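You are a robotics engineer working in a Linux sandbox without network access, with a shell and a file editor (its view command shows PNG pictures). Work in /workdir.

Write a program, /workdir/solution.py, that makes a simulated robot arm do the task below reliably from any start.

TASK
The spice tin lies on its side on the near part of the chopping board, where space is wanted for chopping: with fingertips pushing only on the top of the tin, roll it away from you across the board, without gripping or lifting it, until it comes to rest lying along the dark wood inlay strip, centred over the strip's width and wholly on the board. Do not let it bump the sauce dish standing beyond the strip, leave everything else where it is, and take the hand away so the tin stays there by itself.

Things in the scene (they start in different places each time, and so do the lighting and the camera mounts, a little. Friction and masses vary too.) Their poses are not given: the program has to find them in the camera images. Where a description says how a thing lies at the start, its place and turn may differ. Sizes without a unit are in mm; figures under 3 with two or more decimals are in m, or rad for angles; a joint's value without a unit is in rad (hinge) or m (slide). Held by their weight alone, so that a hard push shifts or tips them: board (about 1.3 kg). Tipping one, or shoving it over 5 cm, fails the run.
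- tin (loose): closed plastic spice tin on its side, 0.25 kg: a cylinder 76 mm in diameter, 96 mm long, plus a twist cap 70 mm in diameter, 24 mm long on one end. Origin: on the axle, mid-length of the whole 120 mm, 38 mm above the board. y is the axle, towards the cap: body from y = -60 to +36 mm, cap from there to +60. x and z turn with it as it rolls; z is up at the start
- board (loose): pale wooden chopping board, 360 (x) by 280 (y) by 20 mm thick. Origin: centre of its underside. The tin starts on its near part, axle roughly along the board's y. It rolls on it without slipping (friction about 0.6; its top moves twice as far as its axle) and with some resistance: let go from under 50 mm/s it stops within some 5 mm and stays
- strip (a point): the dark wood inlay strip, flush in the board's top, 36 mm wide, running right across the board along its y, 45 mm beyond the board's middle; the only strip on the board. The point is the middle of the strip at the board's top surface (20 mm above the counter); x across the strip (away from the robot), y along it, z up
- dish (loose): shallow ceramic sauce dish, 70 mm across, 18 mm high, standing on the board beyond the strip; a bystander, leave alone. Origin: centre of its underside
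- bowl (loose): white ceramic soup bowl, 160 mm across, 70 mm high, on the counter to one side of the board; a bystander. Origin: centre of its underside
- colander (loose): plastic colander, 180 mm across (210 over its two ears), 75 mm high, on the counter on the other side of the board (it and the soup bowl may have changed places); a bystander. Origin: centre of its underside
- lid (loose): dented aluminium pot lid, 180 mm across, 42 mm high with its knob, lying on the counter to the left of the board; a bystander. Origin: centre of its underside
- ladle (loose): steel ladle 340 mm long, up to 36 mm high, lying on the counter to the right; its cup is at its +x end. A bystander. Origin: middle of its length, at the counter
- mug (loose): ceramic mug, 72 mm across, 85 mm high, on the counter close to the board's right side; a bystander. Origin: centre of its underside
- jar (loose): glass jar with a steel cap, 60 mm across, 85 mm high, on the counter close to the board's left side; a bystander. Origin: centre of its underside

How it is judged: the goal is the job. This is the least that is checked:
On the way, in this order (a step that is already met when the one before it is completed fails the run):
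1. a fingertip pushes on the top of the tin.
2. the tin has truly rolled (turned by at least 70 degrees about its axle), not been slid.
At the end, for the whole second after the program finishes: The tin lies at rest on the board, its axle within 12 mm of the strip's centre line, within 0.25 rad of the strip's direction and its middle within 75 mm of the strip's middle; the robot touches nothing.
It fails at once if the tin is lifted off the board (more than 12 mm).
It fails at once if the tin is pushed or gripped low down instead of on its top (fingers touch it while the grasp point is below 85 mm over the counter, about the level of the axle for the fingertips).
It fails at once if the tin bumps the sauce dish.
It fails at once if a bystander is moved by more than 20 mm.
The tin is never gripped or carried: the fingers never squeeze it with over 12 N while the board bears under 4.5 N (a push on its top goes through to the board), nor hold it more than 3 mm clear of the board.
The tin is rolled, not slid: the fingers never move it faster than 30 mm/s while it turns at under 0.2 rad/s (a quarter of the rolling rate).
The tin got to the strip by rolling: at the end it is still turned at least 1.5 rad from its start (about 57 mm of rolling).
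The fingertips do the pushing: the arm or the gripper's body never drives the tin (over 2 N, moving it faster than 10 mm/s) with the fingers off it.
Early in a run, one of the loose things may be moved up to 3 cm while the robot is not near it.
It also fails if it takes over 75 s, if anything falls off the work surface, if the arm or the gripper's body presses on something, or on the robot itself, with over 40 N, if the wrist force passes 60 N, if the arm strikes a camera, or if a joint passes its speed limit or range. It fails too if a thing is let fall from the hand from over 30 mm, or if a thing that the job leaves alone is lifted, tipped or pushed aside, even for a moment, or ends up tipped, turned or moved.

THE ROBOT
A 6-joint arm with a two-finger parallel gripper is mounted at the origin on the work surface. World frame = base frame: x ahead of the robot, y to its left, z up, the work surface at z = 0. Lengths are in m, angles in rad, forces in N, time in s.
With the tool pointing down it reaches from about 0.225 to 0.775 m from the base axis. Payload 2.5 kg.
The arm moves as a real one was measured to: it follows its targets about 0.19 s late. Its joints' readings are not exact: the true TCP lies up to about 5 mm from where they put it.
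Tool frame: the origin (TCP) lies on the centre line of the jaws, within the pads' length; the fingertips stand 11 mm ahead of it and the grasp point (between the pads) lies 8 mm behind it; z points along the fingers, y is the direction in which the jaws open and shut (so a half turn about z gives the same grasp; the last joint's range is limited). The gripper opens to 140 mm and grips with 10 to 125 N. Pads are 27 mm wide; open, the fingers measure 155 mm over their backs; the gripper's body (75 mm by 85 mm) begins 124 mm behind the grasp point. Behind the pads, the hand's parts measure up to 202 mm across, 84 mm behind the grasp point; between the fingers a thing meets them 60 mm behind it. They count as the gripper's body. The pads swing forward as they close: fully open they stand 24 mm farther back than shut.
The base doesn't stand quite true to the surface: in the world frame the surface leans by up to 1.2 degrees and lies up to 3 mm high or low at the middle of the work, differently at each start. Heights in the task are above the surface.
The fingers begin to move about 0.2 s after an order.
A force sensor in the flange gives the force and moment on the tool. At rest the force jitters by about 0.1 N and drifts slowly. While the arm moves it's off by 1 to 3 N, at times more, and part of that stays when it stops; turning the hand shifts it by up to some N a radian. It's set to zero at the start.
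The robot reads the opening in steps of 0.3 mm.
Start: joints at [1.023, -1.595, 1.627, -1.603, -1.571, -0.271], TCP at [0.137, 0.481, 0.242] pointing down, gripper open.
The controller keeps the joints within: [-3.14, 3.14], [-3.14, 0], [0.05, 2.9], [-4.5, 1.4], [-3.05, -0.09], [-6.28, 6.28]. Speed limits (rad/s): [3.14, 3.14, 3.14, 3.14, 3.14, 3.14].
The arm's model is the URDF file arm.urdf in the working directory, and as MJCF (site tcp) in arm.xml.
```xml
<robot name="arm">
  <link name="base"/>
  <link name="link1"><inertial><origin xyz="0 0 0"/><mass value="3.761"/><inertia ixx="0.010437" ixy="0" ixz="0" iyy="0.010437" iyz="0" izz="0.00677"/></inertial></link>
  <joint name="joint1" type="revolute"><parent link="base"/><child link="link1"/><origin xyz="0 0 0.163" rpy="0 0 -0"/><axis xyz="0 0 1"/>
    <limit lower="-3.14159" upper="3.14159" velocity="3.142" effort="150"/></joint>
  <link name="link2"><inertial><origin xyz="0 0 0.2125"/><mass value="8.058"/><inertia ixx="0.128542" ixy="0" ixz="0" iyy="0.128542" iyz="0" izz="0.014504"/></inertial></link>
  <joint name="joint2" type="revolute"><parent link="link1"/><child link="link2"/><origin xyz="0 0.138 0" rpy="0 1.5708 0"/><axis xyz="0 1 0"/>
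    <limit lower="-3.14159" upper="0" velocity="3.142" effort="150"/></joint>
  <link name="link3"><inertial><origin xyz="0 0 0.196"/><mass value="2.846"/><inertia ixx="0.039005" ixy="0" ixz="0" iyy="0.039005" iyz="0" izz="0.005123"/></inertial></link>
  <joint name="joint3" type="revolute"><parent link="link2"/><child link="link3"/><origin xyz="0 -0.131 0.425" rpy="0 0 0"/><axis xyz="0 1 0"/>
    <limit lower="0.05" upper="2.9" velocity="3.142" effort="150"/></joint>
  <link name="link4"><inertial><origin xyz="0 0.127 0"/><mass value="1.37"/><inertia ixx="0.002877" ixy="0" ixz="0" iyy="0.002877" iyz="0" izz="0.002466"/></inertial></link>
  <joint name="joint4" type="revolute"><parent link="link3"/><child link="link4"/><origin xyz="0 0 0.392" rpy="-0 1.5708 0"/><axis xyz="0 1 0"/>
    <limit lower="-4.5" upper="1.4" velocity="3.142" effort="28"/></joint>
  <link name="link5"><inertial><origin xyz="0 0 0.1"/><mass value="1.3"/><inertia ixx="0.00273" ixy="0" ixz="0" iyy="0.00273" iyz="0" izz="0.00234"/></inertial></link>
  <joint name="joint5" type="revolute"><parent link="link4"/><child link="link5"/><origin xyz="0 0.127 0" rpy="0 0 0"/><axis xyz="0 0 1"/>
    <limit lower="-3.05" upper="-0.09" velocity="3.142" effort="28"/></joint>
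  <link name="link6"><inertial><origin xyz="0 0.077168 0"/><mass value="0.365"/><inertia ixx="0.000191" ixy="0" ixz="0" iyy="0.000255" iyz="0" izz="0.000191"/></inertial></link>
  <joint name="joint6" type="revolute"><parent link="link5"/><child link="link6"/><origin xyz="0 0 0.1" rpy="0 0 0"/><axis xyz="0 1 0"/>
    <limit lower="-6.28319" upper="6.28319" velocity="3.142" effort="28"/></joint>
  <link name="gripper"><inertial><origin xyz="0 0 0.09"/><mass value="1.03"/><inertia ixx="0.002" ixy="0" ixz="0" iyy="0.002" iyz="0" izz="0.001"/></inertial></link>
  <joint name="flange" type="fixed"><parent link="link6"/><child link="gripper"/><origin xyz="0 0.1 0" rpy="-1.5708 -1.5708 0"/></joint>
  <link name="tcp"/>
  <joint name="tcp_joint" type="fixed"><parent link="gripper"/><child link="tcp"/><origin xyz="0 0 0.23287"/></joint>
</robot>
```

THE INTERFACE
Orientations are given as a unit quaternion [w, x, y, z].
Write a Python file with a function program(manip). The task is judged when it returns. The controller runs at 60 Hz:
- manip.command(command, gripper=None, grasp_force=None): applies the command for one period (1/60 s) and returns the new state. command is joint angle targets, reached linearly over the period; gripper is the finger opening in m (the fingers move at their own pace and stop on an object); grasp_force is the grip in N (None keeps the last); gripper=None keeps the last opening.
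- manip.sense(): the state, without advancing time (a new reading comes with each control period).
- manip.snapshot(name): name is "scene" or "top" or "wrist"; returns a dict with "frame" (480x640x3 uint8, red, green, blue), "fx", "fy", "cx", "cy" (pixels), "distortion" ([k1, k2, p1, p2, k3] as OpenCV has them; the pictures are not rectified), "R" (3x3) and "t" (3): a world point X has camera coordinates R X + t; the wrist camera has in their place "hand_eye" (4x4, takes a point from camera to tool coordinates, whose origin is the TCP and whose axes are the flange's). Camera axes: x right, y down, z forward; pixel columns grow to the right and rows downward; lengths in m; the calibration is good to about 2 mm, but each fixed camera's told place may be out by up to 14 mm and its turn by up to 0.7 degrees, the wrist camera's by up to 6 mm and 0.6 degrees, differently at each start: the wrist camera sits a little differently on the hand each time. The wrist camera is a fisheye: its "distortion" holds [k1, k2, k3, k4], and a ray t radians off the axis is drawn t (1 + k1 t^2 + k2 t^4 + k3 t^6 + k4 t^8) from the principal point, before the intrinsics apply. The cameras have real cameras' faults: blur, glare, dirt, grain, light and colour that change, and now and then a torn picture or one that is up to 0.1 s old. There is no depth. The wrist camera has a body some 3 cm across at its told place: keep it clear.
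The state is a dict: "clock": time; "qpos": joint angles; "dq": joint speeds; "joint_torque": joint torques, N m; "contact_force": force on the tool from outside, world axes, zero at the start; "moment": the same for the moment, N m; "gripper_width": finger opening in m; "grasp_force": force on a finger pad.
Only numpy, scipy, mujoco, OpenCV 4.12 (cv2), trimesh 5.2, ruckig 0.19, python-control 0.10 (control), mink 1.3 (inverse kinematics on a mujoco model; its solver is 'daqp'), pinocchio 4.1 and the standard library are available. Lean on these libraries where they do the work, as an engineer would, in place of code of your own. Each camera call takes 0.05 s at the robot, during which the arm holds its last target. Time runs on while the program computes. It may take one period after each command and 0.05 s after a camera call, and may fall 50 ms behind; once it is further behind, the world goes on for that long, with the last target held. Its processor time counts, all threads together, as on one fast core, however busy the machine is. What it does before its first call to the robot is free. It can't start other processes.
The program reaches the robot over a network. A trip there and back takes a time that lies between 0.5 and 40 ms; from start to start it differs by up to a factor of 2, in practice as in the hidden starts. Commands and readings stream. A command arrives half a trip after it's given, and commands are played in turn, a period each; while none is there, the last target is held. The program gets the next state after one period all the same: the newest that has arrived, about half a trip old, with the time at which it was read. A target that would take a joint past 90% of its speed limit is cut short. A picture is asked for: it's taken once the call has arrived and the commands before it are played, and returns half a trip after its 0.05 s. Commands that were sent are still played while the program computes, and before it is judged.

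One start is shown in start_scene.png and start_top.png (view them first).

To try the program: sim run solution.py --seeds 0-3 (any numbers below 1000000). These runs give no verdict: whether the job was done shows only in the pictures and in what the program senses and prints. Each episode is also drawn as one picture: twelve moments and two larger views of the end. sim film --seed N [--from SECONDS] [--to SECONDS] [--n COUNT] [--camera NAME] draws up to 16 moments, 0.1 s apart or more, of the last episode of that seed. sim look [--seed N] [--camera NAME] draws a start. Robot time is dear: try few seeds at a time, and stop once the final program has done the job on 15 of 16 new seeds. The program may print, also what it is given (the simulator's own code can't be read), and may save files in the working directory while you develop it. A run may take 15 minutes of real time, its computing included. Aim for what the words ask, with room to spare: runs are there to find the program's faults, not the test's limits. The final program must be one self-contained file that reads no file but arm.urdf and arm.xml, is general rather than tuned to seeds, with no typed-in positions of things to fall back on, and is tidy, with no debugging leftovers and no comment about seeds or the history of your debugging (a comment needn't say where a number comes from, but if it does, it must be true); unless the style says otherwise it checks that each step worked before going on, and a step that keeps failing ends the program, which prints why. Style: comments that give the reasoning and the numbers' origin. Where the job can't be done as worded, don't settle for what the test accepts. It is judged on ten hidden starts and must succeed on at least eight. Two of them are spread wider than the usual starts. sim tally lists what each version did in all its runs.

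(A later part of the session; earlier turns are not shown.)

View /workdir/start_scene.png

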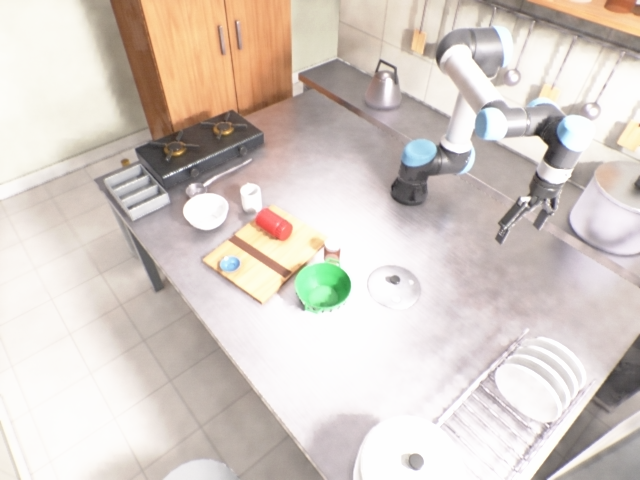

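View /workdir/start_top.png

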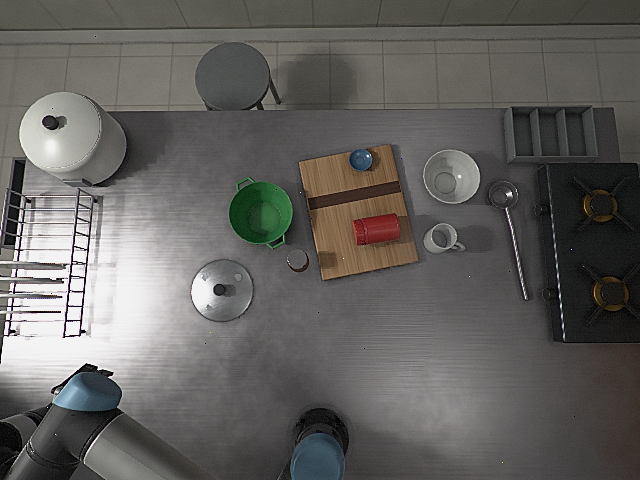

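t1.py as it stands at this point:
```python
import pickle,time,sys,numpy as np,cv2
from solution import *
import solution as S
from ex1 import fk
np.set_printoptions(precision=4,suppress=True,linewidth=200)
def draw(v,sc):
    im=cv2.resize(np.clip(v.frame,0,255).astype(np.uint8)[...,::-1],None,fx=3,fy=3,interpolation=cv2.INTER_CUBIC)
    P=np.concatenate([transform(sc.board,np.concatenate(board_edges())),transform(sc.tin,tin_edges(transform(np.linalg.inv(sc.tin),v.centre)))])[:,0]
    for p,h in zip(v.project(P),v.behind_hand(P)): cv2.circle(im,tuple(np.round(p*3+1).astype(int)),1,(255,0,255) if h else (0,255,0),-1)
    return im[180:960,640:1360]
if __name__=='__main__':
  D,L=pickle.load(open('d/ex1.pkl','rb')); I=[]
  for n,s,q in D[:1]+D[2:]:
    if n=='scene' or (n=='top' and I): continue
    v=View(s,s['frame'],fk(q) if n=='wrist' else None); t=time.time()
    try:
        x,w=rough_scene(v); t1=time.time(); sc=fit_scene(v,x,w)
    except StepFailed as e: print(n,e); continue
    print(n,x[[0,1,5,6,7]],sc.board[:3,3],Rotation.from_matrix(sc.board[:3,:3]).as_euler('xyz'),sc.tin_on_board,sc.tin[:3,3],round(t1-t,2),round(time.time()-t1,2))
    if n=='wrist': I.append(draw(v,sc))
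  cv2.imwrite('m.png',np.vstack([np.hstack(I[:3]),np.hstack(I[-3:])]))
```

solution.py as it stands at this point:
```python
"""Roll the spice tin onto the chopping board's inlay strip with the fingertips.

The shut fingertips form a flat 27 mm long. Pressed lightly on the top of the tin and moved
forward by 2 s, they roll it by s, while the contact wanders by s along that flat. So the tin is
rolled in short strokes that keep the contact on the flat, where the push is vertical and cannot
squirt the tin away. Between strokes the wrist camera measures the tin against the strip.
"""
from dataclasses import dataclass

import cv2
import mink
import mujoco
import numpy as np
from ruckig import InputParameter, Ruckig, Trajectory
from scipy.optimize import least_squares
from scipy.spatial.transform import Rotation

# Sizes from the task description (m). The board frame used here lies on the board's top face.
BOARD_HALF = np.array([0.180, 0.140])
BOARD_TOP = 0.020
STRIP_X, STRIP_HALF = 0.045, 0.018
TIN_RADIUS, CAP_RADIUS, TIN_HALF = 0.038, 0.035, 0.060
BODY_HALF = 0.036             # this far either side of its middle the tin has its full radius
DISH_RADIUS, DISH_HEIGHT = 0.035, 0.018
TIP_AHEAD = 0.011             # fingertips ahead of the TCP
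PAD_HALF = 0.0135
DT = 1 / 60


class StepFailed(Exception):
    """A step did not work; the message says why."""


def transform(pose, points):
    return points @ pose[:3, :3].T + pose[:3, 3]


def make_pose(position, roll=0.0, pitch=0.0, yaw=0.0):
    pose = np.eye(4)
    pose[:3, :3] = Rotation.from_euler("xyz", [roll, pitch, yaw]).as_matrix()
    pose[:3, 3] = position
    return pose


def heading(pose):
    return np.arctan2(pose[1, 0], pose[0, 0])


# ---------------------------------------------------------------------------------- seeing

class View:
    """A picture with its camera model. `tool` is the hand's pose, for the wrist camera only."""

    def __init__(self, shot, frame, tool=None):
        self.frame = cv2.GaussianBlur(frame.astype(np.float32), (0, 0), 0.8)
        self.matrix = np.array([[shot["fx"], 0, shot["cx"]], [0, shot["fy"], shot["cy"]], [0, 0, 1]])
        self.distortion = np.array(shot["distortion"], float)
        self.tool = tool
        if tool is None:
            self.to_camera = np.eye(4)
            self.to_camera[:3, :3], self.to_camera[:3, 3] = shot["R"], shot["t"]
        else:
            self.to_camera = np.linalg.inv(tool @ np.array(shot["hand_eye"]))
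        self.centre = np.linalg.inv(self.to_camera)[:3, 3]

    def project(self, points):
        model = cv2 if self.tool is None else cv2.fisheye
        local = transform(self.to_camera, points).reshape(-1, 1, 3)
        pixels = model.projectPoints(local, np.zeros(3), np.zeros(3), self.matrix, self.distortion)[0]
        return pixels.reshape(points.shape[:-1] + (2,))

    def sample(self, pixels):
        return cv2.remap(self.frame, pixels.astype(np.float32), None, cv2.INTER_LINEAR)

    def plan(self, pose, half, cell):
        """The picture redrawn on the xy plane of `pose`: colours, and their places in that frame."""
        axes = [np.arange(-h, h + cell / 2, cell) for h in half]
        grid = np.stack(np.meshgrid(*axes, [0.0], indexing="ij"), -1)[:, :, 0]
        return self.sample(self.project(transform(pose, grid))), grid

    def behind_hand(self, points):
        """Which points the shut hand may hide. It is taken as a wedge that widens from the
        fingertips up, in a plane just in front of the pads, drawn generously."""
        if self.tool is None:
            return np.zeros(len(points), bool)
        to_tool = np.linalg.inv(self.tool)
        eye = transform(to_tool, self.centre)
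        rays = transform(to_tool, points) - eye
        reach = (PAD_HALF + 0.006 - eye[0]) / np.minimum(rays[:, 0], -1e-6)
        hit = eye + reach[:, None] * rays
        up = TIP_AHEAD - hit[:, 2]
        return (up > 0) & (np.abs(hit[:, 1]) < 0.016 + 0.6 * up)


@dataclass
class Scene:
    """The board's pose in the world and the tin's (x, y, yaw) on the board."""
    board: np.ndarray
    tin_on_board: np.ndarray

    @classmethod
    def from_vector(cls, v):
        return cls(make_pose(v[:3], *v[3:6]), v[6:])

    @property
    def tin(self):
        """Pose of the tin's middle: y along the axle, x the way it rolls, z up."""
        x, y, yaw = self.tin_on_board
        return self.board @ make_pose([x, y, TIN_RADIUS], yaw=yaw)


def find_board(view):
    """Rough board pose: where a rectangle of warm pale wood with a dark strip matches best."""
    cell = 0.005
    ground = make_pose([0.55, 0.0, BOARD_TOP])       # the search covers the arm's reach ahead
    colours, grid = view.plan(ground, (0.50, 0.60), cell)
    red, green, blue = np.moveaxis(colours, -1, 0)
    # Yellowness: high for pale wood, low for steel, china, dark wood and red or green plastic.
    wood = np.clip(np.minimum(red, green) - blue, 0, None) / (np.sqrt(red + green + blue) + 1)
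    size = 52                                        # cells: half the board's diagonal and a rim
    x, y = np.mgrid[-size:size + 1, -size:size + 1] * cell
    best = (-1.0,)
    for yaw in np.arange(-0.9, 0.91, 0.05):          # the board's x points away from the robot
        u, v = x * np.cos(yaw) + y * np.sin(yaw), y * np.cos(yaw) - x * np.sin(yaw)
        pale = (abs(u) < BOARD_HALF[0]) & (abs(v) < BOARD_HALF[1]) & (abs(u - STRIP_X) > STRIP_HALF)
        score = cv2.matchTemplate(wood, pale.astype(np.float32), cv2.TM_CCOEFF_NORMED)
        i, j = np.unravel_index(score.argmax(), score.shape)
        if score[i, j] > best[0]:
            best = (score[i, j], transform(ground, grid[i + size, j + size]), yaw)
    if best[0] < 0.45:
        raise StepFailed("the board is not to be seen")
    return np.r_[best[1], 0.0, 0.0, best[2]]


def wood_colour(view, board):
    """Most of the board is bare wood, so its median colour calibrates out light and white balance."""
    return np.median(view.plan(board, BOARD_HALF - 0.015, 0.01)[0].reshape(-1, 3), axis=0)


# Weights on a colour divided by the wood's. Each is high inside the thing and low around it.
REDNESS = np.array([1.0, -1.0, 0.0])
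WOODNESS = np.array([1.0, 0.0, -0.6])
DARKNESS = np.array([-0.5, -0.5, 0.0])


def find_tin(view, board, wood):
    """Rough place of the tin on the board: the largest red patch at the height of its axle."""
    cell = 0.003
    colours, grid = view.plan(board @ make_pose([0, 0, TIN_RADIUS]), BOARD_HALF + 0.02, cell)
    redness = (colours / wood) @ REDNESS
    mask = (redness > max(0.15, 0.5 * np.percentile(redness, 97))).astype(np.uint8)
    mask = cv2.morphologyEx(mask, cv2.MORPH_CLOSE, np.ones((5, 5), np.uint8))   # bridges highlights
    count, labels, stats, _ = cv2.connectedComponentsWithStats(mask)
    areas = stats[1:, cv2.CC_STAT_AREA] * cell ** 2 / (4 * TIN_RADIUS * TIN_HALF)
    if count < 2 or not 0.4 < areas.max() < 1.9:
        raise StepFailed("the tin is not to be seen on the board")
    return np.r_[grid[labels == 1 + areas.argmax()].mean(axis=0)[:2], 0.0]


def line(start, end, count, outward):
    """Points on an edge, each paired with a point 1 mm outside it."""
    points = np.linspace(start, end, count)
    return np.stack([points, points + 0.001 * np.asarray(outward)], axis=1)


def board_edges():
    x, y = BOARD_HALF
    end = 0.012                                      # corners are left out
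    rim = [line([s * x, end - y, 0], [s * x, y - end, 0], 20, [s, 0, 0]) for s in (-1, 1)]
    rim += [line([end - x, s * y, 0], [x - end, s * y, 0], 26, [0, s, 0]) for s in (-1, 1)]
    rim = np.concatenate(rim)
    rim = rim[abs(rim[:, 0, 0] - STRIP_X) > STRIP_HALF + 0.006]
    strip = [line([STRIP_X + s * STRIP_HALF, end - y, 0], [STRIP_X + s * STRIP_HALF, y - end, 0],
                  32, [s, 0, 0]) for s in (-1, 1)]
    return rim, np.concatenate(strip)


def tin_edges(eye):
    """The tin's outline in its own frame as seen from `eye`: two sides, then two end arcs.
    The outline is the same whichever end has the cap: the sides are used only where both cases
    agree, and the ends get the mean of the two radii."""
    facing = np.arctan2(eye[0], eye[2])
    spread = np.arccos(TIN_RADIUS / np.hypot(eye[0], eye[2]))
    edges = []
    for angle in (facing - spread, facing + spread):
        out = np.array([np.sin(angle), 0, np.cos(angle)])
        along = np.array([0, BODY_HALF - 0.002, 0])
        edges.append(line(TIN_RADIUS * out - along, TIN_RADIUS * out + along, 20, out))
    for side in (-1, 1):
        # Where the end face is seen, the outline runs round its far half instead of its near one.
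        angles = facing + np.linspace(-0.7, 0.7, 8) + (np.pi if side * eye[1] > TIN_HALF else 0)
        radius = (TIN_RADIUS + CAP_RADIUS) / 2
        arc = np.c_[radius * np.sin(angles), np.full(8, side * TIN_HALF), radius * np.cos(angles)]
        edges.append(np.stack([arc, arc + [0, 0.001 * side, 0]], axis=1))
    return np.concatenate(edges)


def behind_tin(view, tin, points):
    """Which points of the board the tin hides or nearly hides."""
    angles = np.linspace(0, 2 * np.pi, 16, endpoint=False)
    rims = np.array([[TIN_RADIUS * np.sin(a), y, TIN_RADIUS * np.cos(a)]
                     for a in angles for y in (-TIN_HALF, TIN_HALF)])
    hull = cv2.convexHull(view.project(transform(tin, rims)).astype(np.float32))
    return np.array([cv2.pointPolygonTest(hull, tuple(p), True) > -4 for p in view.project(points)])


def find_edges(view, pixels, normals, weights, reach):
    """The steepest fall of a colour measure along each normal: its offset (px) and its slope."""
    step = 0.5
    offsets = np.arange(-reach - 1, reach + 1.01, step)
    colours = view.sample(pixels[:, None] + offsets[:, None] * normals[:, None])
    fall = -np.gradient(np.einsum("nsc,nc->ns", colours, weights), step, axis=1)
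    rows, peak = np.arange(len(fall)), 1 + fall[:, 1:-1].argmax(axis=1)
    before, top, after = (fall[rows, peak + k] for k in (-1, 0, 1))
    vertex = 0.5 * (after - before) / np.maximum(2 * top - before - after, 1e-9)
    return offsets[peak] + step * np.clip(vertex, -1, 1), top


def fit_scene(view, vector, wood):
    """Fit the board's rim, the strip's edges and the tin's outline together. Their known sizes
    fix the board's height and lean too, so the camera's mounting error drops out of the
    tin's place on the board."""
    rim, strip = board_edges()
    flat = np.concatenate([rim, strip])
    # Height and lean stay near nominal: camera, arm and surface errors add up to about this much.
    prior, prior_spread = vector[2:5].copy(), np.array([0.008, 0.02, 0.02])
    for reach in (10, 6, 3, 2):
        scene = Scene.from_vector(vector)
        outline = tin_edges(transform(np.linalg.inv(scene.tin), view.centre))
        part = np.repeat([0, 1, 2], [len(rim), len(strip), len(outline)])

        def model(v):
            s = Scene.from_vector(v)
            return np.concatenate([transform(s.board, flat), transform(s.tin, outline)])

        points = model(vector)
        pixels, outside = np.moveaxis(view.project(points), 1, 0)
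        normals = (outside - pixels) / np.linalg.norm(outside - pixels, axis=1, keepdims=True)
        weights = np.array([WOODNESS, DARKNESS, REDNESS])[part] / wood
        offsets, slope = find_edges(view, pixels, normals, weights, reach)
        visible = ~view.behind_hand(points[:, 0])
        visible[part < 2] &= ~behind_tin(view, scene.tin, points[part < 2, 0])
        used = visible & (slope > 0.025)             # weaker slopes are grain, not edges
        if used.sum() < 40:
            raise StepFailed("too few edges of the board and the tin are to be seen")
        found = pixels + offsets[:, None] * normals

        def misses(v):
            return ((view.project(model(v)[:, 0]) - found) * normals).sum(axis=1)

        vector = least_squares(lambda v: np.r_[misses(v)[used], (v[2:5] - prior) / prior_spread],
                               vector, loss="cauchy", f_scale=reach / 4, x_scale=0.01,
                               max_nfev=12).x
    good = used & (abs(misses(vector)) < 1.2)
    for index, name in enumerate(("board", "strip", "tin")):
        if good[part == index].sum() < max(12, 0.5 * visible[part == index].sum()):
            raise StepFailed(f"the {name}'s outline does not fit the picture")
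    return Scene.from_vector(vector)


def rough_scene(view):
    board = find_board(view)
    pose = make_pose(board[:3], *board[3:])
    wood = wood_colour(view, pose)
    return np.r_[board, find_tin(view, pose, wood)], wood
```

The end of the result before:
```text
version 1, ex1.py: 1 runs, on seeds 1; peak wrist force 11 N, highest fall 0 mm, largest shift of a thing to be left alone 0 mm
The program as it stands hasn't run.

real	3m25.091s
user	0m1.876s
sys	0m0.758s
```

```bash
cd /workdir; cat > t2.py <<'E'
from t1 import *
D,L=pickle.load(open('d/ex1.pkl','rb')); s=D[0][1]; I=[]
for k in range(10,50):
    f=cv2.imread(f'd/top_{k}.png')[...,::-1]; v=View(s,f)
    try:
        x,w=rough_scene(v); sc=fit_scene(v,x,w)
    except StepFailed as e: print(k,e); I.append(cv2.resize(f,(170,210))); continue
    c,g=v.plan(sc.board@make_pose([0,0,.018]),BOARD_HALF,0.002); c=c/w; m=(c[...,2]-c[...,0]>0.55).astype(np.uint8)
    n,lab,st,_=cv2.connectedComponentsWithStats(m); p=g[lab==1+st[1:,4].argmax()] if n>1 else g[0]
    print(k,x[[0,1,5]],sc.tin_on_board,'dish',p.mean(0)[:2],p[:,0].min().round(3),w)
    I.append(cv2.resize(v.plan(sc.board,BOARD_HALF+.03,0.002)[0][::-1,::-1].astype(np.uint8),(170,210)))
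cv2.imwrite('m.png',np.vstack([np.hstack(I[i*10:i*10+10]) for i in range(4)])[...,::-1])
E
python3 t2.py
```

View /workdir/m.png

```text
10 [ 0.66  0.05 -0.3 ] [-0.0533 -0.0257  0.0604] dish [0.1427 0.0696] 0.11 [153.0954 119.2819  87.1858]
11 [ 0.48  -0.005 -0.35 ] [-0.0794  0.0312 -0.0651] dish [0.1444 0.0074] 0.114 [210.2188 170.6755 131.7962]
12 [ 0.56   0.085 -0.25 ] [-0.0637 -0.0171 -0.0679] dish [0.1463 0.0628] 0.06 [159.2304 124.3339  93.3147]
13 [ 0.655  0.07  -0.2  ] [-0.0837  0.0323 -0.0392] dish [0.1438 0.0759] 0.11 [116.6674  92.6662  71.6914]
14 [ 0.66 -0.08  0.25] [-0.0446  0.0004  0.006 ] dish [0.146  0.0184] 0.108 [123.3024  97.6513  75.506 ]
15 [ 0.55  0.05 -0.4 ] [-0.0485 -0.023  -0.0371] dish [0.1429 0.0823] 0.04 [135.7685 110.094   82.8213]
16 [ 0.575 -0.04  -0.1  ] [-0.0465 -0.0332  0.0586] dish [0.1393 0.047 ] 0.106 [142.7747 110.2543  80.3131]
17 [ 0.59  -0.025 -0.15 ] [-0.0766 -0.0088  0.0168] dish [ 0.1433 -0.0812] 0.112 [173.6607 140.5746 105.809 ]
18 [ 0.62 -0.05 -0.35] [-0.0232  0.0042  0.0045] dish [ 0.1409 -0.0648] 0.108 [191.2071 151.1705 111.7254]
19 [ 0.525  0.015 -0.35 ] [-0.0676  0.0147  0.0029] dish [0.1406 0.0657] 0.108 [115.5544  88.686   64.664 ]
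20 [ 0.62 -0.07  0.  ] [-0.0623 -0.0319  0.0806] dish [ 0.1527 -0.0114] 0.11 [99.2141 83.7322 67.3654]
21 [ 0.515 -0.065 -0.3  ] [-0.0455  0.0328 -0.0782] dish [0.144 0.027] 0.11 [133.8642 101.284   75.2102]
22 [ 0.555 -0.015  0.1  ] [-0.058   0.0343  0.0791] dish [0.1402 0.0074] 0.108 [108.2299  82.1654  62.9087]
23 [ 0.585  0.08  -0.35 ] [-0.0444  0.0255 -0.0461] dish [ 0.1443 -0.007 ] 0.112 [123.1371  98.1017  68.2487]
24 [ 0.61  -0.095 -0.05 ] [-0.0504  0.0033 -0.0912] dish [0.1436 0.0475] 0.11 [109.0933  83.9125  54.5926]
25 [ 0.645 -0.18  -0.1  ] [-0.0902 -0.0229  0.0382] dish [ 0.1352 -0.0521] 0.106 [148.851  113.7179  86.0696]
26 [ 0.55 -0.09  0.1 ] [-0.0327  0.0006 -0.0579] dish [ 0.1403 -0.0563] 0.108 [130.3886 109.8047  88.4235]
27 [ 0.6  -0.15 -0.15] [-0.0239  0.0182 -0.0679] dish [0.1416 0.0688] 0.108 [148.3871 115.2969  82.497 ]
28 [ 0.615 -0.02  -0.4  ] [-0.0868 -0.0119  0.0913] dish [0.144  0.0427] 0.112 [119.3985  93.5704  68.8471]
29 [ 0.585 -0.085 -0.2  ] [-0.0809 -0.0332 -0.0184] dish [ 0.1398 -0.0432] 0.106 [122.3301  87.4901  57.5038]
30 [0.44  0.085 0.1  ] [-0.0346  0.0273 -0.0782] dish [0.1446 0.0317] 0.01 [104.2139  81.4861  58.7491]
31 [ 0.6  -0.11 -0.05] [-0.0422 -0.0336 -0.0753] dish [ 0.1445 -0.0356] 0.11 [133.8815 107.5388  77.3562]
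32 [ 0.605  0.11  -0.15 ] [-0.0421  0.0338  0.0321] dish [ 0.1435 -0.0083] 0.11 [102.8508  83.0204  63.3981]
33 [ 0.58  0.06 -0.25] [-0.0496 -0.0082  0.0324] dish [0.1402 0.0022] 0.108 [125.6716  96.5293  69.9103]
34 [ 0.61  -0.035  0.05 ] [-0.0555  0.018   0.0598] dish [0.1436 0.0691] 0.112 [168.4289 122.4259  76.6107]
35 [ 0.62 -0.07  0.35] [-0.0834 -0.0364  0.0549] dish [0.142  0.0628] 0.108 [121.1855  98.3022  74.8562]
36 [ 0.505 -0.055 -0.1  ] [-0.0426 -0.0021  0.0718] dish [ 0.1383 -0.0651] 0.108 [136.5653 109.0308  80.5081]
37 [ 0.63 -0.04  0.15] [-0.0674 -0.005  -0.0895] dish [ 0.1408 -0.0655] 0.108 [212.6755 168.3193 130.1652]
38 [ 0.685 -0.04   0.05 ] [-0.0231 -0.0334 -0.0233] dish [ 0.133  -0.0195] 0.11 [134.9298 110.6481  82.3905]
39 [ 0.57 -0.07 -0.15] [-0.0497  0.0201 -0.0552] dish [0.1444 0.0141] 0.116 [113.2736 102.3445  90.0799]
40 [ 0.485  0.065 -0.35 ] [-0.0419  0.0303 -0.0345] dish [0.1434 0.0347] 0.112 [154.0958 119.2222  92.6835]
41 [0.57  0.025 0.25 ] [-0.0301 -0.0113  0.0159] dish [0.1402 0.0167] 0.108 [135.3572 106.2509  80.9193]
42 [0.64 0.   0.1 ] [-0.0831  0.0322  0.0539] dish [ 0.1375 -0.013 ] 0.106 [126.4394  96.2244  69.9475]
43 [ 0.555 -0.09   0.2  ] [-0.0495 -0.0207 -0.0595] dish [ 0.138  -0.0141] 0.108 [128.8629 101.5419  71.8534]
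44 [0.585 0.07  0.35 ] [-0.079   0.0243 -0.0417] dish [0.1416 0.0148] 0.108 [144.0385 122.7632  86.9187]
45 [ 0.495 -0.085  0.2  ] [-0.0542  0.0173  0.0071] dish [0.1422 0.0236] 0.11 [163.9944 138.8654 100.3097]
46 [ 0.63  -0.075  0.1  ] [-0.0246 -0.0309  0.004 ] dish [0.1412 0.0338] 0.108 [122.1947 100.0932  72.3694]
47 [ 0.475  0.09  -0.3  ] [-0.0227 -0.0096  0.0786] dish [ 0.1441 -0.0549] 0.112 [116.2559  95.6264  65.2845]
48 [0.58  0.045 0.1  ] [-0.0444  0.0253 -0.0045] dish [ 0.1431 -0.0481] 0.11 [156.8562 114.4459  76.9982]
49 [0.525 0.065 0.1  ] [-0.0424 -0.0333  0.0969] dish [ 0.1404 -0.0674] 0.108 [128.7625  99.8497  72.6684]
```

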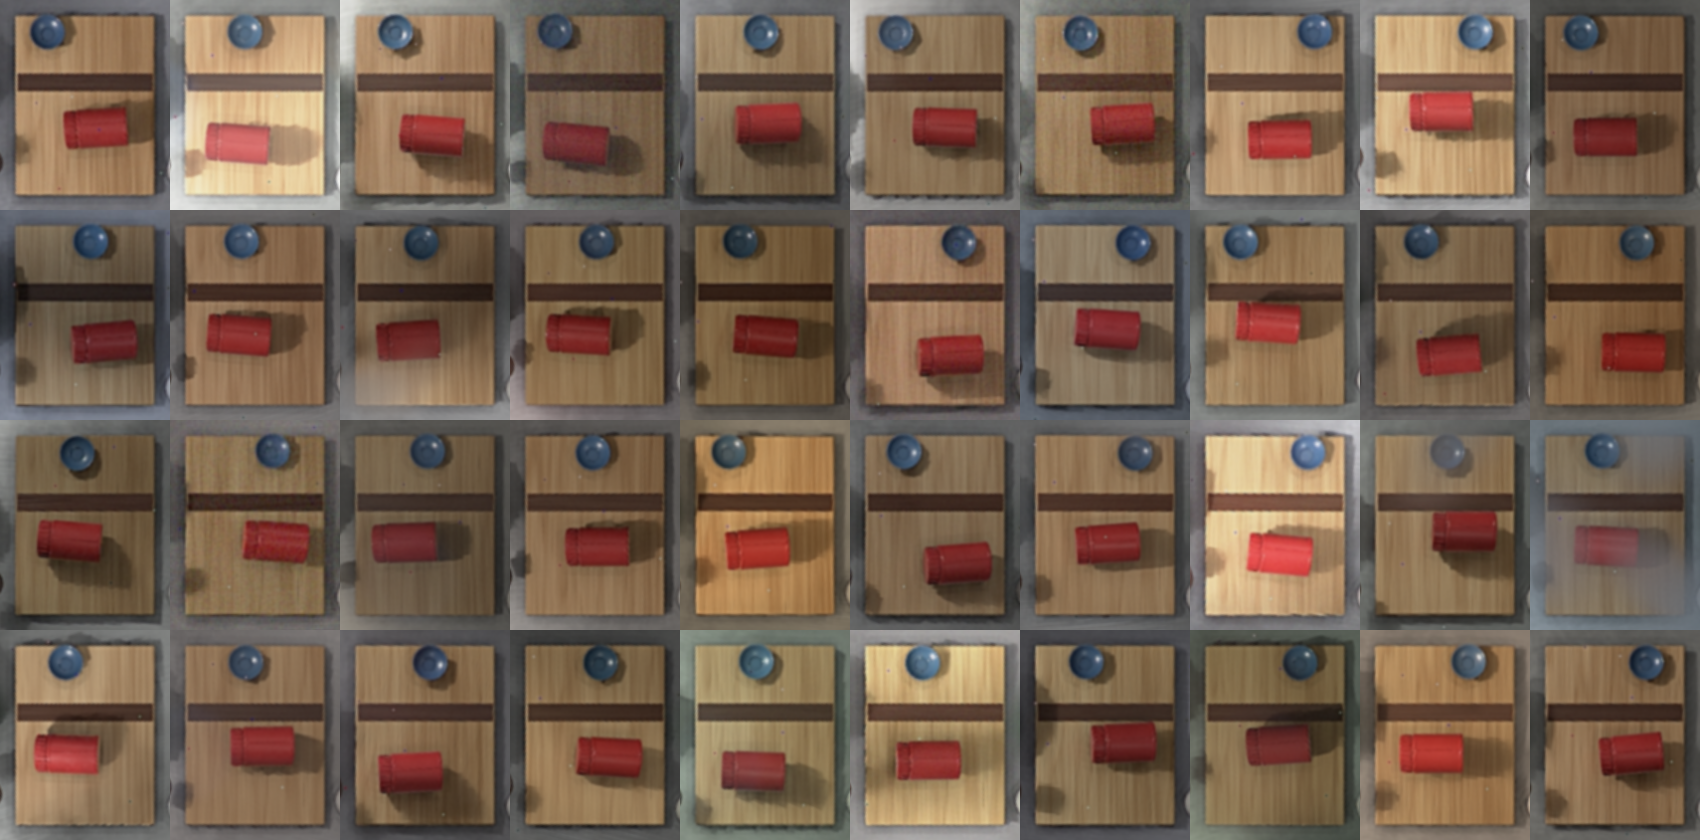

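```bash
cd /workdir; python3 - <<'E'
s=open('solution.py').read()
s=s.replace('''in a plane just in front of the pads, drawn generously."""''','''in the plane of the pads' edges that face the camera."""''')
s=s.replace("(PAD_HALF + 0.006 - eye[0])","(PAD_HALF - eye[0])")
a=s.index('def wood_colour'); b=s.index('# Weights on a colour')
s=s[:a]+'''def wood_colour(view, board):
    """The median colour of the board, which is mostly bare wood. Dividing by it takes out the
    light and the white balance."""
    colours, grid = (a.reshape(-1, 3) for a in view.plan(board, BOARD_HALF - 0.015, 0.01))
    bare = ~view.behind_hand(transform(board, grid)) & (abs(grid[:, 0] - STRIP_X) > STRIP_HALF)
    return np.maximum(np.median(colours[bare], axis=0), 1.0)


'''+s[b:]
s=s.replace("return np.r_[best[1], 0.0, 0.0, best[2]]","return make_pose(best[1], yaw=best[2])")
a=s.index('def rough_scene')
s=s[:a]+'''def rough_scene(view, board=None):
    """Starting values for fit_scene, and the wood's colour. `board` is its pose, if known."""
    if board is None:
        board = find_board(view)
    wood = wood_colour(view, board)
    return np.r_[board[:3, 3], 0.0, 0.0, heading(board), find_tin(view, board, wood)], wood


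def dish_limit(view, scene):
    """The board x at which the tin's axle would bring it against the dish, were the dish
    squarely in its way. The dish is the round patch least like wood beyond the strip."""
    cell = 0.003
    rim_plane = scene.board @ make_pose([0, 0, DISH_HEIGHT])
    colours, grid = view.plan(rim_plane, BOARD_HALF + 0.015, cell)
    blueness = (colours / wood_colour(view, scene.board)) @ BLUENESS
    size = round(DISH_RADIUS / cell) + 3
    disc = np.hypot(*np.mgrid[-size:size + 1, -size:size + 1]) * cell < DISH_RADIUS
    score = cv2.matchTemplate(blueness.astype(np.float32), disc.astype(np.float32), cv2.TM_CCOEFF_NORMED)
    x = grid[size:-size, size:-size, 0]
    score[x < STRIP_X + STRIP_HALF + DISH_RADIUS] = 0
    if score.max() < 0.6:
        return np.inf                                # no dish stands out near the strip
    bulge = np.sqrt(TIN_RADIUS ** 2 - (TIN_RADIUS - DISH_HEIGHT) ** 2)   # tin, at the rim's height
    swing = TIN_HALF * abs(np.sin(scene.tin_on_board[2]))
    return x.flat[score.argmax()] - DISH_RADIUS - bulge - swing


# ---------------------------------------------------------------------------------- moving

# Speed, acceleration and jerk limits along x, y and z; the yaw's are in Arm.move.
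TRAVEL = (0.30, 0.8, 5.0)
NEAR = (0.08, 0.4, 4.0)
ROLLING = (0.030, 0.08, 0.6)  # the tin goes at 15 mm/s, far below the 50 mm/s at which it coasts 5 mm

PRESS = 6.0                   # N: twice the force sensor's error in motion, so contact is kept
STIFFNESS = 8500.0            # N per m of commanded depth, measured pressing on the tin
FORCE_GAIN = 2.5 / STIFFNESS  # closes the force loop at 2.5 rad/s, calm with the arm's 0.19 s lag
TOUCH_SPEED = 0.004           # the lag then overshoots by 0.8 mm, which is about PRESS
FORCE_LIMIT = 30.0            # N: half of what the wrist may bear


class Arm:
    """Moves the shut hand, pointing down. `target` is the commanded (x, y, z, yaw) of the TCP."""

    def __init__(self, manip):
        self.configuration = mink.Configuration(mujoco.MjModel.from_xml_path("arm.xml"))
        self.task = mink.FrameTask("tcp", "site", position_cost=1.0, orientation_cost=1.0)
        self.manip = manip
        self.state = manip.sense()
        self.joints = np.array(self.state["qpos"])
        tool = self.tool()
        self.target = np.r_[tool[:3, 3], heading(tool)]
        self.force_zero = 0.0

    def tool(self):
        """The hand's pose by the joints' readings."""
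        self.configuration.update(np.array(self.state["qpos"]))
        return self.configuration.get_transform_frame_to_world("tcp", "site").as_matrix()

    def push(self):
        return self.state["contact_force"][2] - self.force_zero

    def step(self):
        """Send `target` for one period."""
        pose = make_pose(self.target[:3], roll=np.pi, yaw=self.target[3])
        self.task.set_target(mink.SE3.from_matrix(pose))
        self.configuration.update(self.joints)
        for _ in range(2):                           # enough, as targets are millimetres apart
            change = mink.solve_ik(self.configuration, [self.task], 1.0, "daqp", damping=1e-6)
            self.configuration.integrate_inplace(change, 1.0)
        self.joints = self.configuration.q.copy()
        self.state = self.manip.command(self.joints, gripper=0.0)

    def regulate(self):
        """One period of yielding up or down so as to hold the push at PRESS."""
        self.target[2] += FORCE_GAIN * (self.push() - PRESS) * DT
        self.step()
        if np.linalg.norm(self.state["contact_force"]) > FORCE_LIMIT:
            raise StepFailed("the hand met too large a force")

    def path(self, goal, limits):
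        """A straight, jerk-limited path from `target` to `goal`, one point a period."""
        start, span = self.target.copy(), np.asarray(goal) - self.target
        length, turn = max(np.linalg.norm(span[:3]), 1e-4), max(abs(span[3]), 1e-4)
        # Limits on the share of the way done. 1.5 rad/s of yaw is under half the joint's limit.
        limits = np.minimum(np.array(limits) / length, np.array([1.5, 4.0, 25.0]) / turn)
        request, trajectory = InputParameter(1), Trajectory(1)
        request.current_position, request.target_position = [0.0], [1.0]
        request.max_velocity, request.max_acceleration, request.max_jerk = ([v] for v in limits)
        Ruckig(1).calculate(request, trajectory)
        times = np.minimum(np.arange(DT, trajectory.duration + DT, DT), trajectory.duration)
        return [start + span * trajectory.at_time(t)[0][0] for t in times]

    def move(self, goal, limits):
        for self.target in self.path(goal, limits):
            self.step()

    def lift(self, height, limits=NEAR):
        self.move(self.target + [0, 0, height, 0], limits)

    def settle(self):
        """Wait for the lagging arm to arrive, then 0.1 s more, the age a picture may have."""
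        for _ in range(120):
            self.step()
            if np.abs(self.state["qpos"] - self.joints).max() < 0.001:
                break
        else:
            raise StepFailed("the arm did not reach its target")
        forces = []
        for _ in range(8):
            self.step()
            forces.append(self.state["contact_force"][2])
        self.force_zero = np.mean(forces)            # the sensor shifts with every move

    def touch(self, lowest):
        """Come down until the fingertips push steadily. Returns whether they do."""
        recent = np.zeros(4)
        while recent.mean() < PRESS / 2:
            if self.target[2] < lowest:
                return False
            self.target[2] -= TOUCH_SPEED * DT
            self.step()
            recent = np.r_[recent[1:], self.push()]
        recent = np.zeros(15)
        for _ in range(180):
            self.regulate()
            recent = np.r_[recent[1:], self.push()]
            if abs(recent.mean() - PRESS) < PRESS / 3 and recent.min() > PRESS / 3:
                return True
        return False

    def drag(self, shift):
        """Move level by `shift` while holding the push. Stops early if the fingertips sink more
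        than the surface's lean and the arm's give explain, as they then have left the tin's top."""
        lowest = self.target[2] - 0.004
        path = self.path(self.target + np.r_[shift, 0, 0], ROLLING)
        for point in path + path[-1:] * 15:          # the repeats let the lagging arm finish
            self.target[:2] = point[:2]
            self.regulate()
            if self.target[2] < lowest:
                break


# ---------------------------------------------------------------------------------- the job

STROKE = 0.024                # most roll in a stroke: the 27 mm flat less 1.5 mm at each end
CLOSE_ENOUGH = 0.002          # axle to the strip's centre line
ON_STRIP = 0.010              # the final check: within the 12 mm asked, less 2 mm for the measuring
MOST_SKEW = 0.23              # likewise, for the 0.25 rad asked
DISH_MARGIN = 0.006
SURVEY_HEIGHT = 0.11          # fingertips over the tin; clears the 85 mm high bystanders by far
LOOK_HEIGHT, LOOK_BACK = 0.022, 0.040   # from here the fingers hide neither side of the tin
LAST_STROKE_AT = 62.0         # s: leaves time for that stroke and the retreat within 75 s
TRIES = 3


class Job:
    def __init__(self, manip):
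        self.manip = manip
        self.arm = Arm(manip)
        self.start_time = self.arm.state["clock"]
        self.camera_shift = np.zeros(3)              # wrist camera's true place less its told one
        self.height_error = None                     # tin's top as felt, less as seen
        self.scene = self.view = None

    def picture(self, camera):
        """The median of three frames, which drops a torn one and thins the grain."""
        shots = [self.manip.snapshot(camera) for _ in range(3)]
        frame = np.median([shot["frame"] for shot in shots], axis=0)
        if camera != "wrist":
            return View(shots[0], frame)
        hand_eye = make_pose(self.camera_shift) @ np.array(shots[0]["hand_eye"])
        return View(dict(shots[0], hand_eye=hand_eye), frame, self.arm.tool())

    def over_tin(self, height, ahead=0.0, turn=0.0):
        """The target that has the fingertips `height` over the tin's top and `ahead` of it along
        the tool's x. With no turn, that is the way the tin rolls, and the camera is in front."""
        tin = self.scene.tin
        yaw = heading(tin) + turn
        z = tin[2, 3] + TIN_RADIUS + TIP_AHEAD + (self.height_error or 0.0) + height
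        return np.array([tin[0, 3] + ahead * np.cos(yaw), tin[1, 3] + ahead * np.sin(yaw), z, yaw])

    def find(self):
        """A fixed camera places the tin to about 3 cm, enough to bring the wrist camera over it."""
        for camera in ("top", "scene") * TRIES:
            try:
                self.scene = Scene.from_vector(rough_scene(self.picture(camera))[0])
                return
            except StepFailed as failure:
                reason = failure
        raise StepFailed(f"with the fixed cameras, {reason}")

    def look(self, board=None):
        """Measure the scene with the wrist camera. After a failure the board is sought afresh
        from a little higher and to one side, which shifts glare and dirt off the edges."""
        for attempt in range(TRIES + 1):
            if attempt:
                self.arm.move(self.arm.target + [0, 0.02 * attempt * (-1) ** attempt, 0.02, 0], NEAR)
            self.arm.settle()
            self.view = self.picture("wrist")
            try:
                self.scene = fit_scene(self.view, *rough_scene(self.view, None if attempt else board))
                return
            except StepFailed as failure:
                reason = failure
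        raise StepFailed(f"with the wrist camera, {reason}")

    def survey(self):
        """Find where the wrist camera really sits. Its told place may be 6 mm out, a good part
        of the fingertips' flat. That error turns with the hand and the board does not, so three
        looks at different turns tell them apart. They disagree if the board was moved meanwhile."""
        for _ in range(TRIES):
            looks = []
            for turn in (1.0, -1.0, 0.0):
                self.arm.move(self.over_tin(SURVEY_HEIGHT, -LOOK_BACK, turn), TRAVEL)
                self.look()
                looks.append((self.view.tool, self.scene.board))
            # The mark is fixed to the board at the tin's top: that is where accuracy counts.
            mark = np.r_[self.scene.tin_on_board[:2], 2 * TIN_RADIUS]
            # For each look: true mark - tool rotation @ shift = mark as seen.
            system = np.vstack([np.c_[np.eye(2), -tool[:2, :2]] for tool, _ in looks])
            seen = np.concatenate([transform(board, mark)[:2] for _, board in looks])
            solution = np.linalg.lstsq(system, seen, rcond=None)[0]
            if np.abs(system @ solution - seen).max() < 0.002 and np.abs(solution[2:]).max() < 0.015:
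                self.camera_shift[:2] += solution[2:]
                return
        raise StepFailed("the wrist camera's looks at the board keep disagreeing")

    def gap(self, goal):
        """How far the tin has yet to roll to bring its middle to board x = goal."""
        x, _, skew = self.scene.tin_on_board
        return (goal - x) / np.cos(skew)

    def stroke(self, roll):
        """Roll the tin by `roll`, lift off and look. Returns whether it went as planned."""
        arm, before = self.arm, self.scene.tin_on_board[0]
        # Until it has been felt, the top's height is only as good as the camera's told place.
        doubt = 0.011 if self.height_error is None else 0.003
        start = self.over_tin(doubt, -roll / 2)
        forward = np.array([np.cos(start[3]), np.sin(start[3])])
        arm.move(np.r_[start[:2], start[2] + 0.006, start[3]], NEAR)
        arm.move(start, NEAR)
        arm.settle()
        touched = arm.touch(lowest=start[2] - 2 * doubt - 0.002)
        if touched:
            self.height_error = (self.height_error or 0.0) + arm.tool()[2, 3] - (start[2] - doubt)
            arm.drag(2 * roll * forward)
        else:
            self.height_error = None
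        arm.lift(0.008)                              # straight up, so that the tin gets no flick
        arm.move(self.over_tin(LOOK_HEIGHT, roll - LOOK_BACK), NEAR)
        self.look(self.scene.board)
        rolled = self.scene.tin_on_board[0] - before
        print(f"stroke: planned {roll * 1000:.1f} mm, rolled {rolled * 1000:.1f} mm")
        return touched and abs(rolled - roll) < 0.002 + abs(roll) / 3

    def roll(self):
        self.arm.move(self.over_tin(LOOK_HEIGHT + 0.01, -LOOK_BACK), TRAVEL)
        self.look(self.scene.board)
        goal = min(STRIP_X, dish_limit(self.view, self.scene) - DISH_MARGIN)
        if goal < STRIP_X - ON_STRIP:
            raise StepFailed("the dish stands where the tin would have to lie")
        failures = 0
        while abs(gap := self.gap(goal)) > CLOSE_ENOUGH:
            if self.arm.state["clock"] - self.start_time > LAST_STROKE_AT:
                print("no time is left for another stroke")
                return
            failures = 0 if self.stroke(gap / np.ceil(abs(gap) / STROKE)) else failures + 1
            if failures == TRIES:
                raise StepFailed("the tin keeps not following the fingertips")

    def check(self):
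        """Take the hand well away and confirm that the tin stays on the strip by itself."""
        self.arm.move(self.over_tin(SURVEY_HEIGHT, -LOOK_BACK), TRAVEL)
        self.look(self.scene.board)
        x, y, skew = self.scene.tin_on_board
        result = (f"{(x - STRIP_X) * 1000:+.1f} mm from the strip's centre line, "
                  f"{y * 1000:+.0f} mm along it, skewed {skew:+.3f} rad")
        overhang = abs(y) + TIN_HALF - BOARD_HALF[1]
        if abs(x - STRIP_X) > ON_STRIP or abs(skew) > MOST_SKEW or overhang > -0.005:
            raise StepFailed(f"the tin lies {result}")
        print(f"done: the tin lies {result}")


def program(manip):
    cv2.setNumThreads(1)                             # all threads' time counts, so more gain nothing
    job = Job(manip)
    try:
        job.find()
        job.survey()
        job.roll()
        job.check()
    except StepFailed as failure:
        print(f"stopped: {failure}")
        job.arm.lift(0.04)
'''
s=s.replace("DARKNESS = np.array([-0.5, -0.5, 0.0])\n","DARKNESS = np.array([-0.5, -0.5, 0.0])\nBLUENESS = np.array([-1.0, 0.0, 1.0])\n")
s=s.replace("the round patch least like wood beyond","the bluish round patch beyond").replace("the yaw's are in Arm.move","the yaw's are in Arm.path").replace("limits along x, y and z;","limits along a path;")
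open('solution.py','w').write(s)
E
cat > mkdbg.sh <<'E'
cat solution.py > dbg.py; cat >> dbg.py <<'F'

import pickle
_program=program
def program(manip):
    L=[];V=[]
    st=Arm.step; lk=Job.look; sv=Job.survey; fs=fit_scene; dl=dish_limit
    def step(self):
        st(self); L.append(np.r_[self.state['clock'],self.target,self.push(),self.state['contact_force'],self.state['moment']])
    def look(self,board=None):
        lk(self,board); V.append((self.view,self.scene)); print('  t=%.1f'%self.arm.state['clock'],self.scene.board[:3,3].round(4),self.scene.tin_on_board.round(4),self.height_error and round(self.height_error,4))
    def survey(self):
        sv(self); print('  shift',self.camera_shift.round(4))
    def fit(v,*a):
        try: return fs(v,*a)
        except StepFailed as e: print('  FITFAIL',e); V.append((v,None)); raise
    def dish(*a):
        r=dl(*a); print('  dish',r); return r
    Arm.step=step;Job.look=look;Job.survey=survey;globals().update(fit_scene=fit,dish_limit=dish)
    _program(manip)
    name='d/run_%d.pkl'%int(V[0][0].frame.sum()%1e6); print(name)
    pickle.dump((np.array(L),[(dict(v.__dict__,frame=v.frame.astype(np.float16)),s and s.__dict__) for v,s in V]),open(name,'wb'))
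F
E
sh mkdbg.sh; python3 t1.py | cut -c1-170; sim run dbg.py --seeds 28
```

```text
top [ 0.575   0.04    0.35   -0.0643 -0.0063] [0.578  0.0425 0.0053] [0.01   0.0085 0.3417] [-0.0675 -0.0058 -0.0171] [0.5169 0.0142 0.0438] 0.43 0.16
wrist [ 0.58    0.025   0.35   -0.0665 -0.0105] [0.5818 0.0223 0.0154] [0.0063 0.0235 0.3366] [-0.0697 -0.0058 -0.0163] [ 0.5189 -0.0061  0.055 ] 0.04 0.07
wrist [ 0.585   0.015   0.35   -0.0618  0.0138] [0.5862 0.0155 0.0168] [0.0001 0.0447 0.3379] [-0.0693 -0.0126  0.0398] [ 0.5267 -0.0188  0.0579] 0.05 0.15
wrist [ 0.59    0.02    0.35   -0.0634 -0.0022] [0.5894 0.026  0.0168] [0.0074 0.0272 0.337 ] [-0.0696 -0.0059 -0.0308] [ 0.5267 -0.0025  0.0566] 0.15 0.12
wrist [ 0.58    0.025   0.35   -0.0654 -0.0122] [0.5822 0.0225 0.0157] [0.0039 0.0249 0.3369] [-0.0699 -0.006  -0.0195] [ 0.5192 -0.0061  0.0555] 0.15 0.1
wrist [ 0.58    0.025   0.35   -0.0659 -0.0117] [0.5822 0.0225 0.0158] [0.0029 0.0247 0.3365] [-0.0698 -0.0061 -0.0197] [ 0.5192 -0.0061  0.0555] 0.23 0.12
wrist [ 0.58    0.025   0.35   -0.0644 -0.0127] [0.5825 0.0225 0.0159] [0.0024 0.0271 0.3363] [-0.0699 -0.0062 -0.0286] [ 0.5196 -0.0062  0.0557] 0.12 0.09
wrist [ 0.58    0.025   0.35   -0.0635 -0.0137] [0.5826 0.0223 0.016 ] [0.005  0.0245 0.3365] [-0.0694 -0.006  -0.0205] [ 0.52   -0.0062  0.0557] 0.17 0.11
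wrist [ 0.58    0.025   0.35   -0.0526 -0.0152] [0.5824 0.0223 0.0162] [0.0054 0.026  0.3366] [-0.0595 -0.0062 -0.0183] [ 0.5293 -0.0031  0.0557] 0.18 0.1
wrist [ 0.58    0.025   0.35   -0.0538 -0.0142] [0.5822 0.0224 0.0161] [0.0031 0.0247 0.3367] [-0.0597 -0.0061 -0.029 ] [ 0.5289 -0.0029  0.0555] 0.21 0.08
seed 28: stopped at 21.90 s: the program stopped with an error, or used up its computing time (21.9 s, 0.38 s of it while the program computed)
  peaks (forces smoothed over 0.04 s; joint_speed as a share of its limit): {'wrist_N': 8.59, 'joint_speed': 0.5}
  printed:
    Traceback (most recent call last):
      File "/workdir/dbg.py", line 578, in program
        _program(manip)
        ~~~~~~~~^^^^^^^
      File "/workdir/dbg.py", line 555, in program
        job.roll()
        ~~~~~~~~^^
      File "/workdir/dbg.py", line 532, in roll
        failures = 0 if self.stroke(gap / np.ceil(abs(gap) / STROKE)) else failures + 1
                        ~~~~~~~~~~~^^^^^^^^^^^^^^^^^^^^^^^^^^^^^^^^^^
      File "/workdir/dbg.py", line 514, in stroke
        arm.lift(0.008)                              # straight up, so that the tin gets no flick
        ~~~~~~~~^^^^^^^
      File "/workdir/dbg.py", line 363, in lift
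        self.move(self.target + [0, 0, height, 0], limits)
        ~~~~~~~~~^^^^^^^^^^^^^^^^^^^^^^^^^^^^^^^^^^^^^^^^^
      File "/workdir/dbg.py", line 359, in move
        for self.target in self.path(goal, limits):
                           ~~~~~~~~~^^^^^^^^^^^^^^
      File "/workdir/dbg.py", line 354, in path
        Ruckig(1).calculate(request, trajectory)
        ~~~~~~~~~~~~~~~~~~~^^^^^^^^^^^^^^^^^^^^^
    ruckig.RuckigError: 
    [ruckig] error in step 1, dof: 0 input: 
    inp.current_position = [0]
    inp.current_velocity = [0]
    inp.current_acceleration = [0]
    inp.target_position = [1]
    inp.target_velocity = [0]
    inp.target_acceleration = [0]
    inp.max_velocity = [9.999999999999991]
    inp.max_acceleration = [49.99999999999996]
    inp.max_jerk = [499.9999999999995]
    inp.max_position = [inf]
    inp.min_position = [-inf]
    
      t=3.4 [ 0.6406 -0.0202  0.0202] [-0.0878 -0.0113  0.0884] None
      t=6.0 [ 0.64   -0.026   0.0186] [-0.0879 -0.0136  0.0937] None
      t=7.9 [ 0.642  -0.0239  0.0185] [-0.088  -0.0112  0.0867] None
      shift [-0.0021  0.0007  0.    ]
      t=9.4 [ 0.6398 -0.0235  0.019 ] [-0.0883 -0.0119  0.0851] None
      dish 0.06858813211217897
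      t=16.9 [ 0.6396 -0.0234  0.0187] [-0.066  -0.0101  0.087 ] 0.0052
    stroke: planned 22.3 mm, rolled 22.3 mm
seed 28 drawn, picture: /workdir/pics/film_2_28.png
1 run
```

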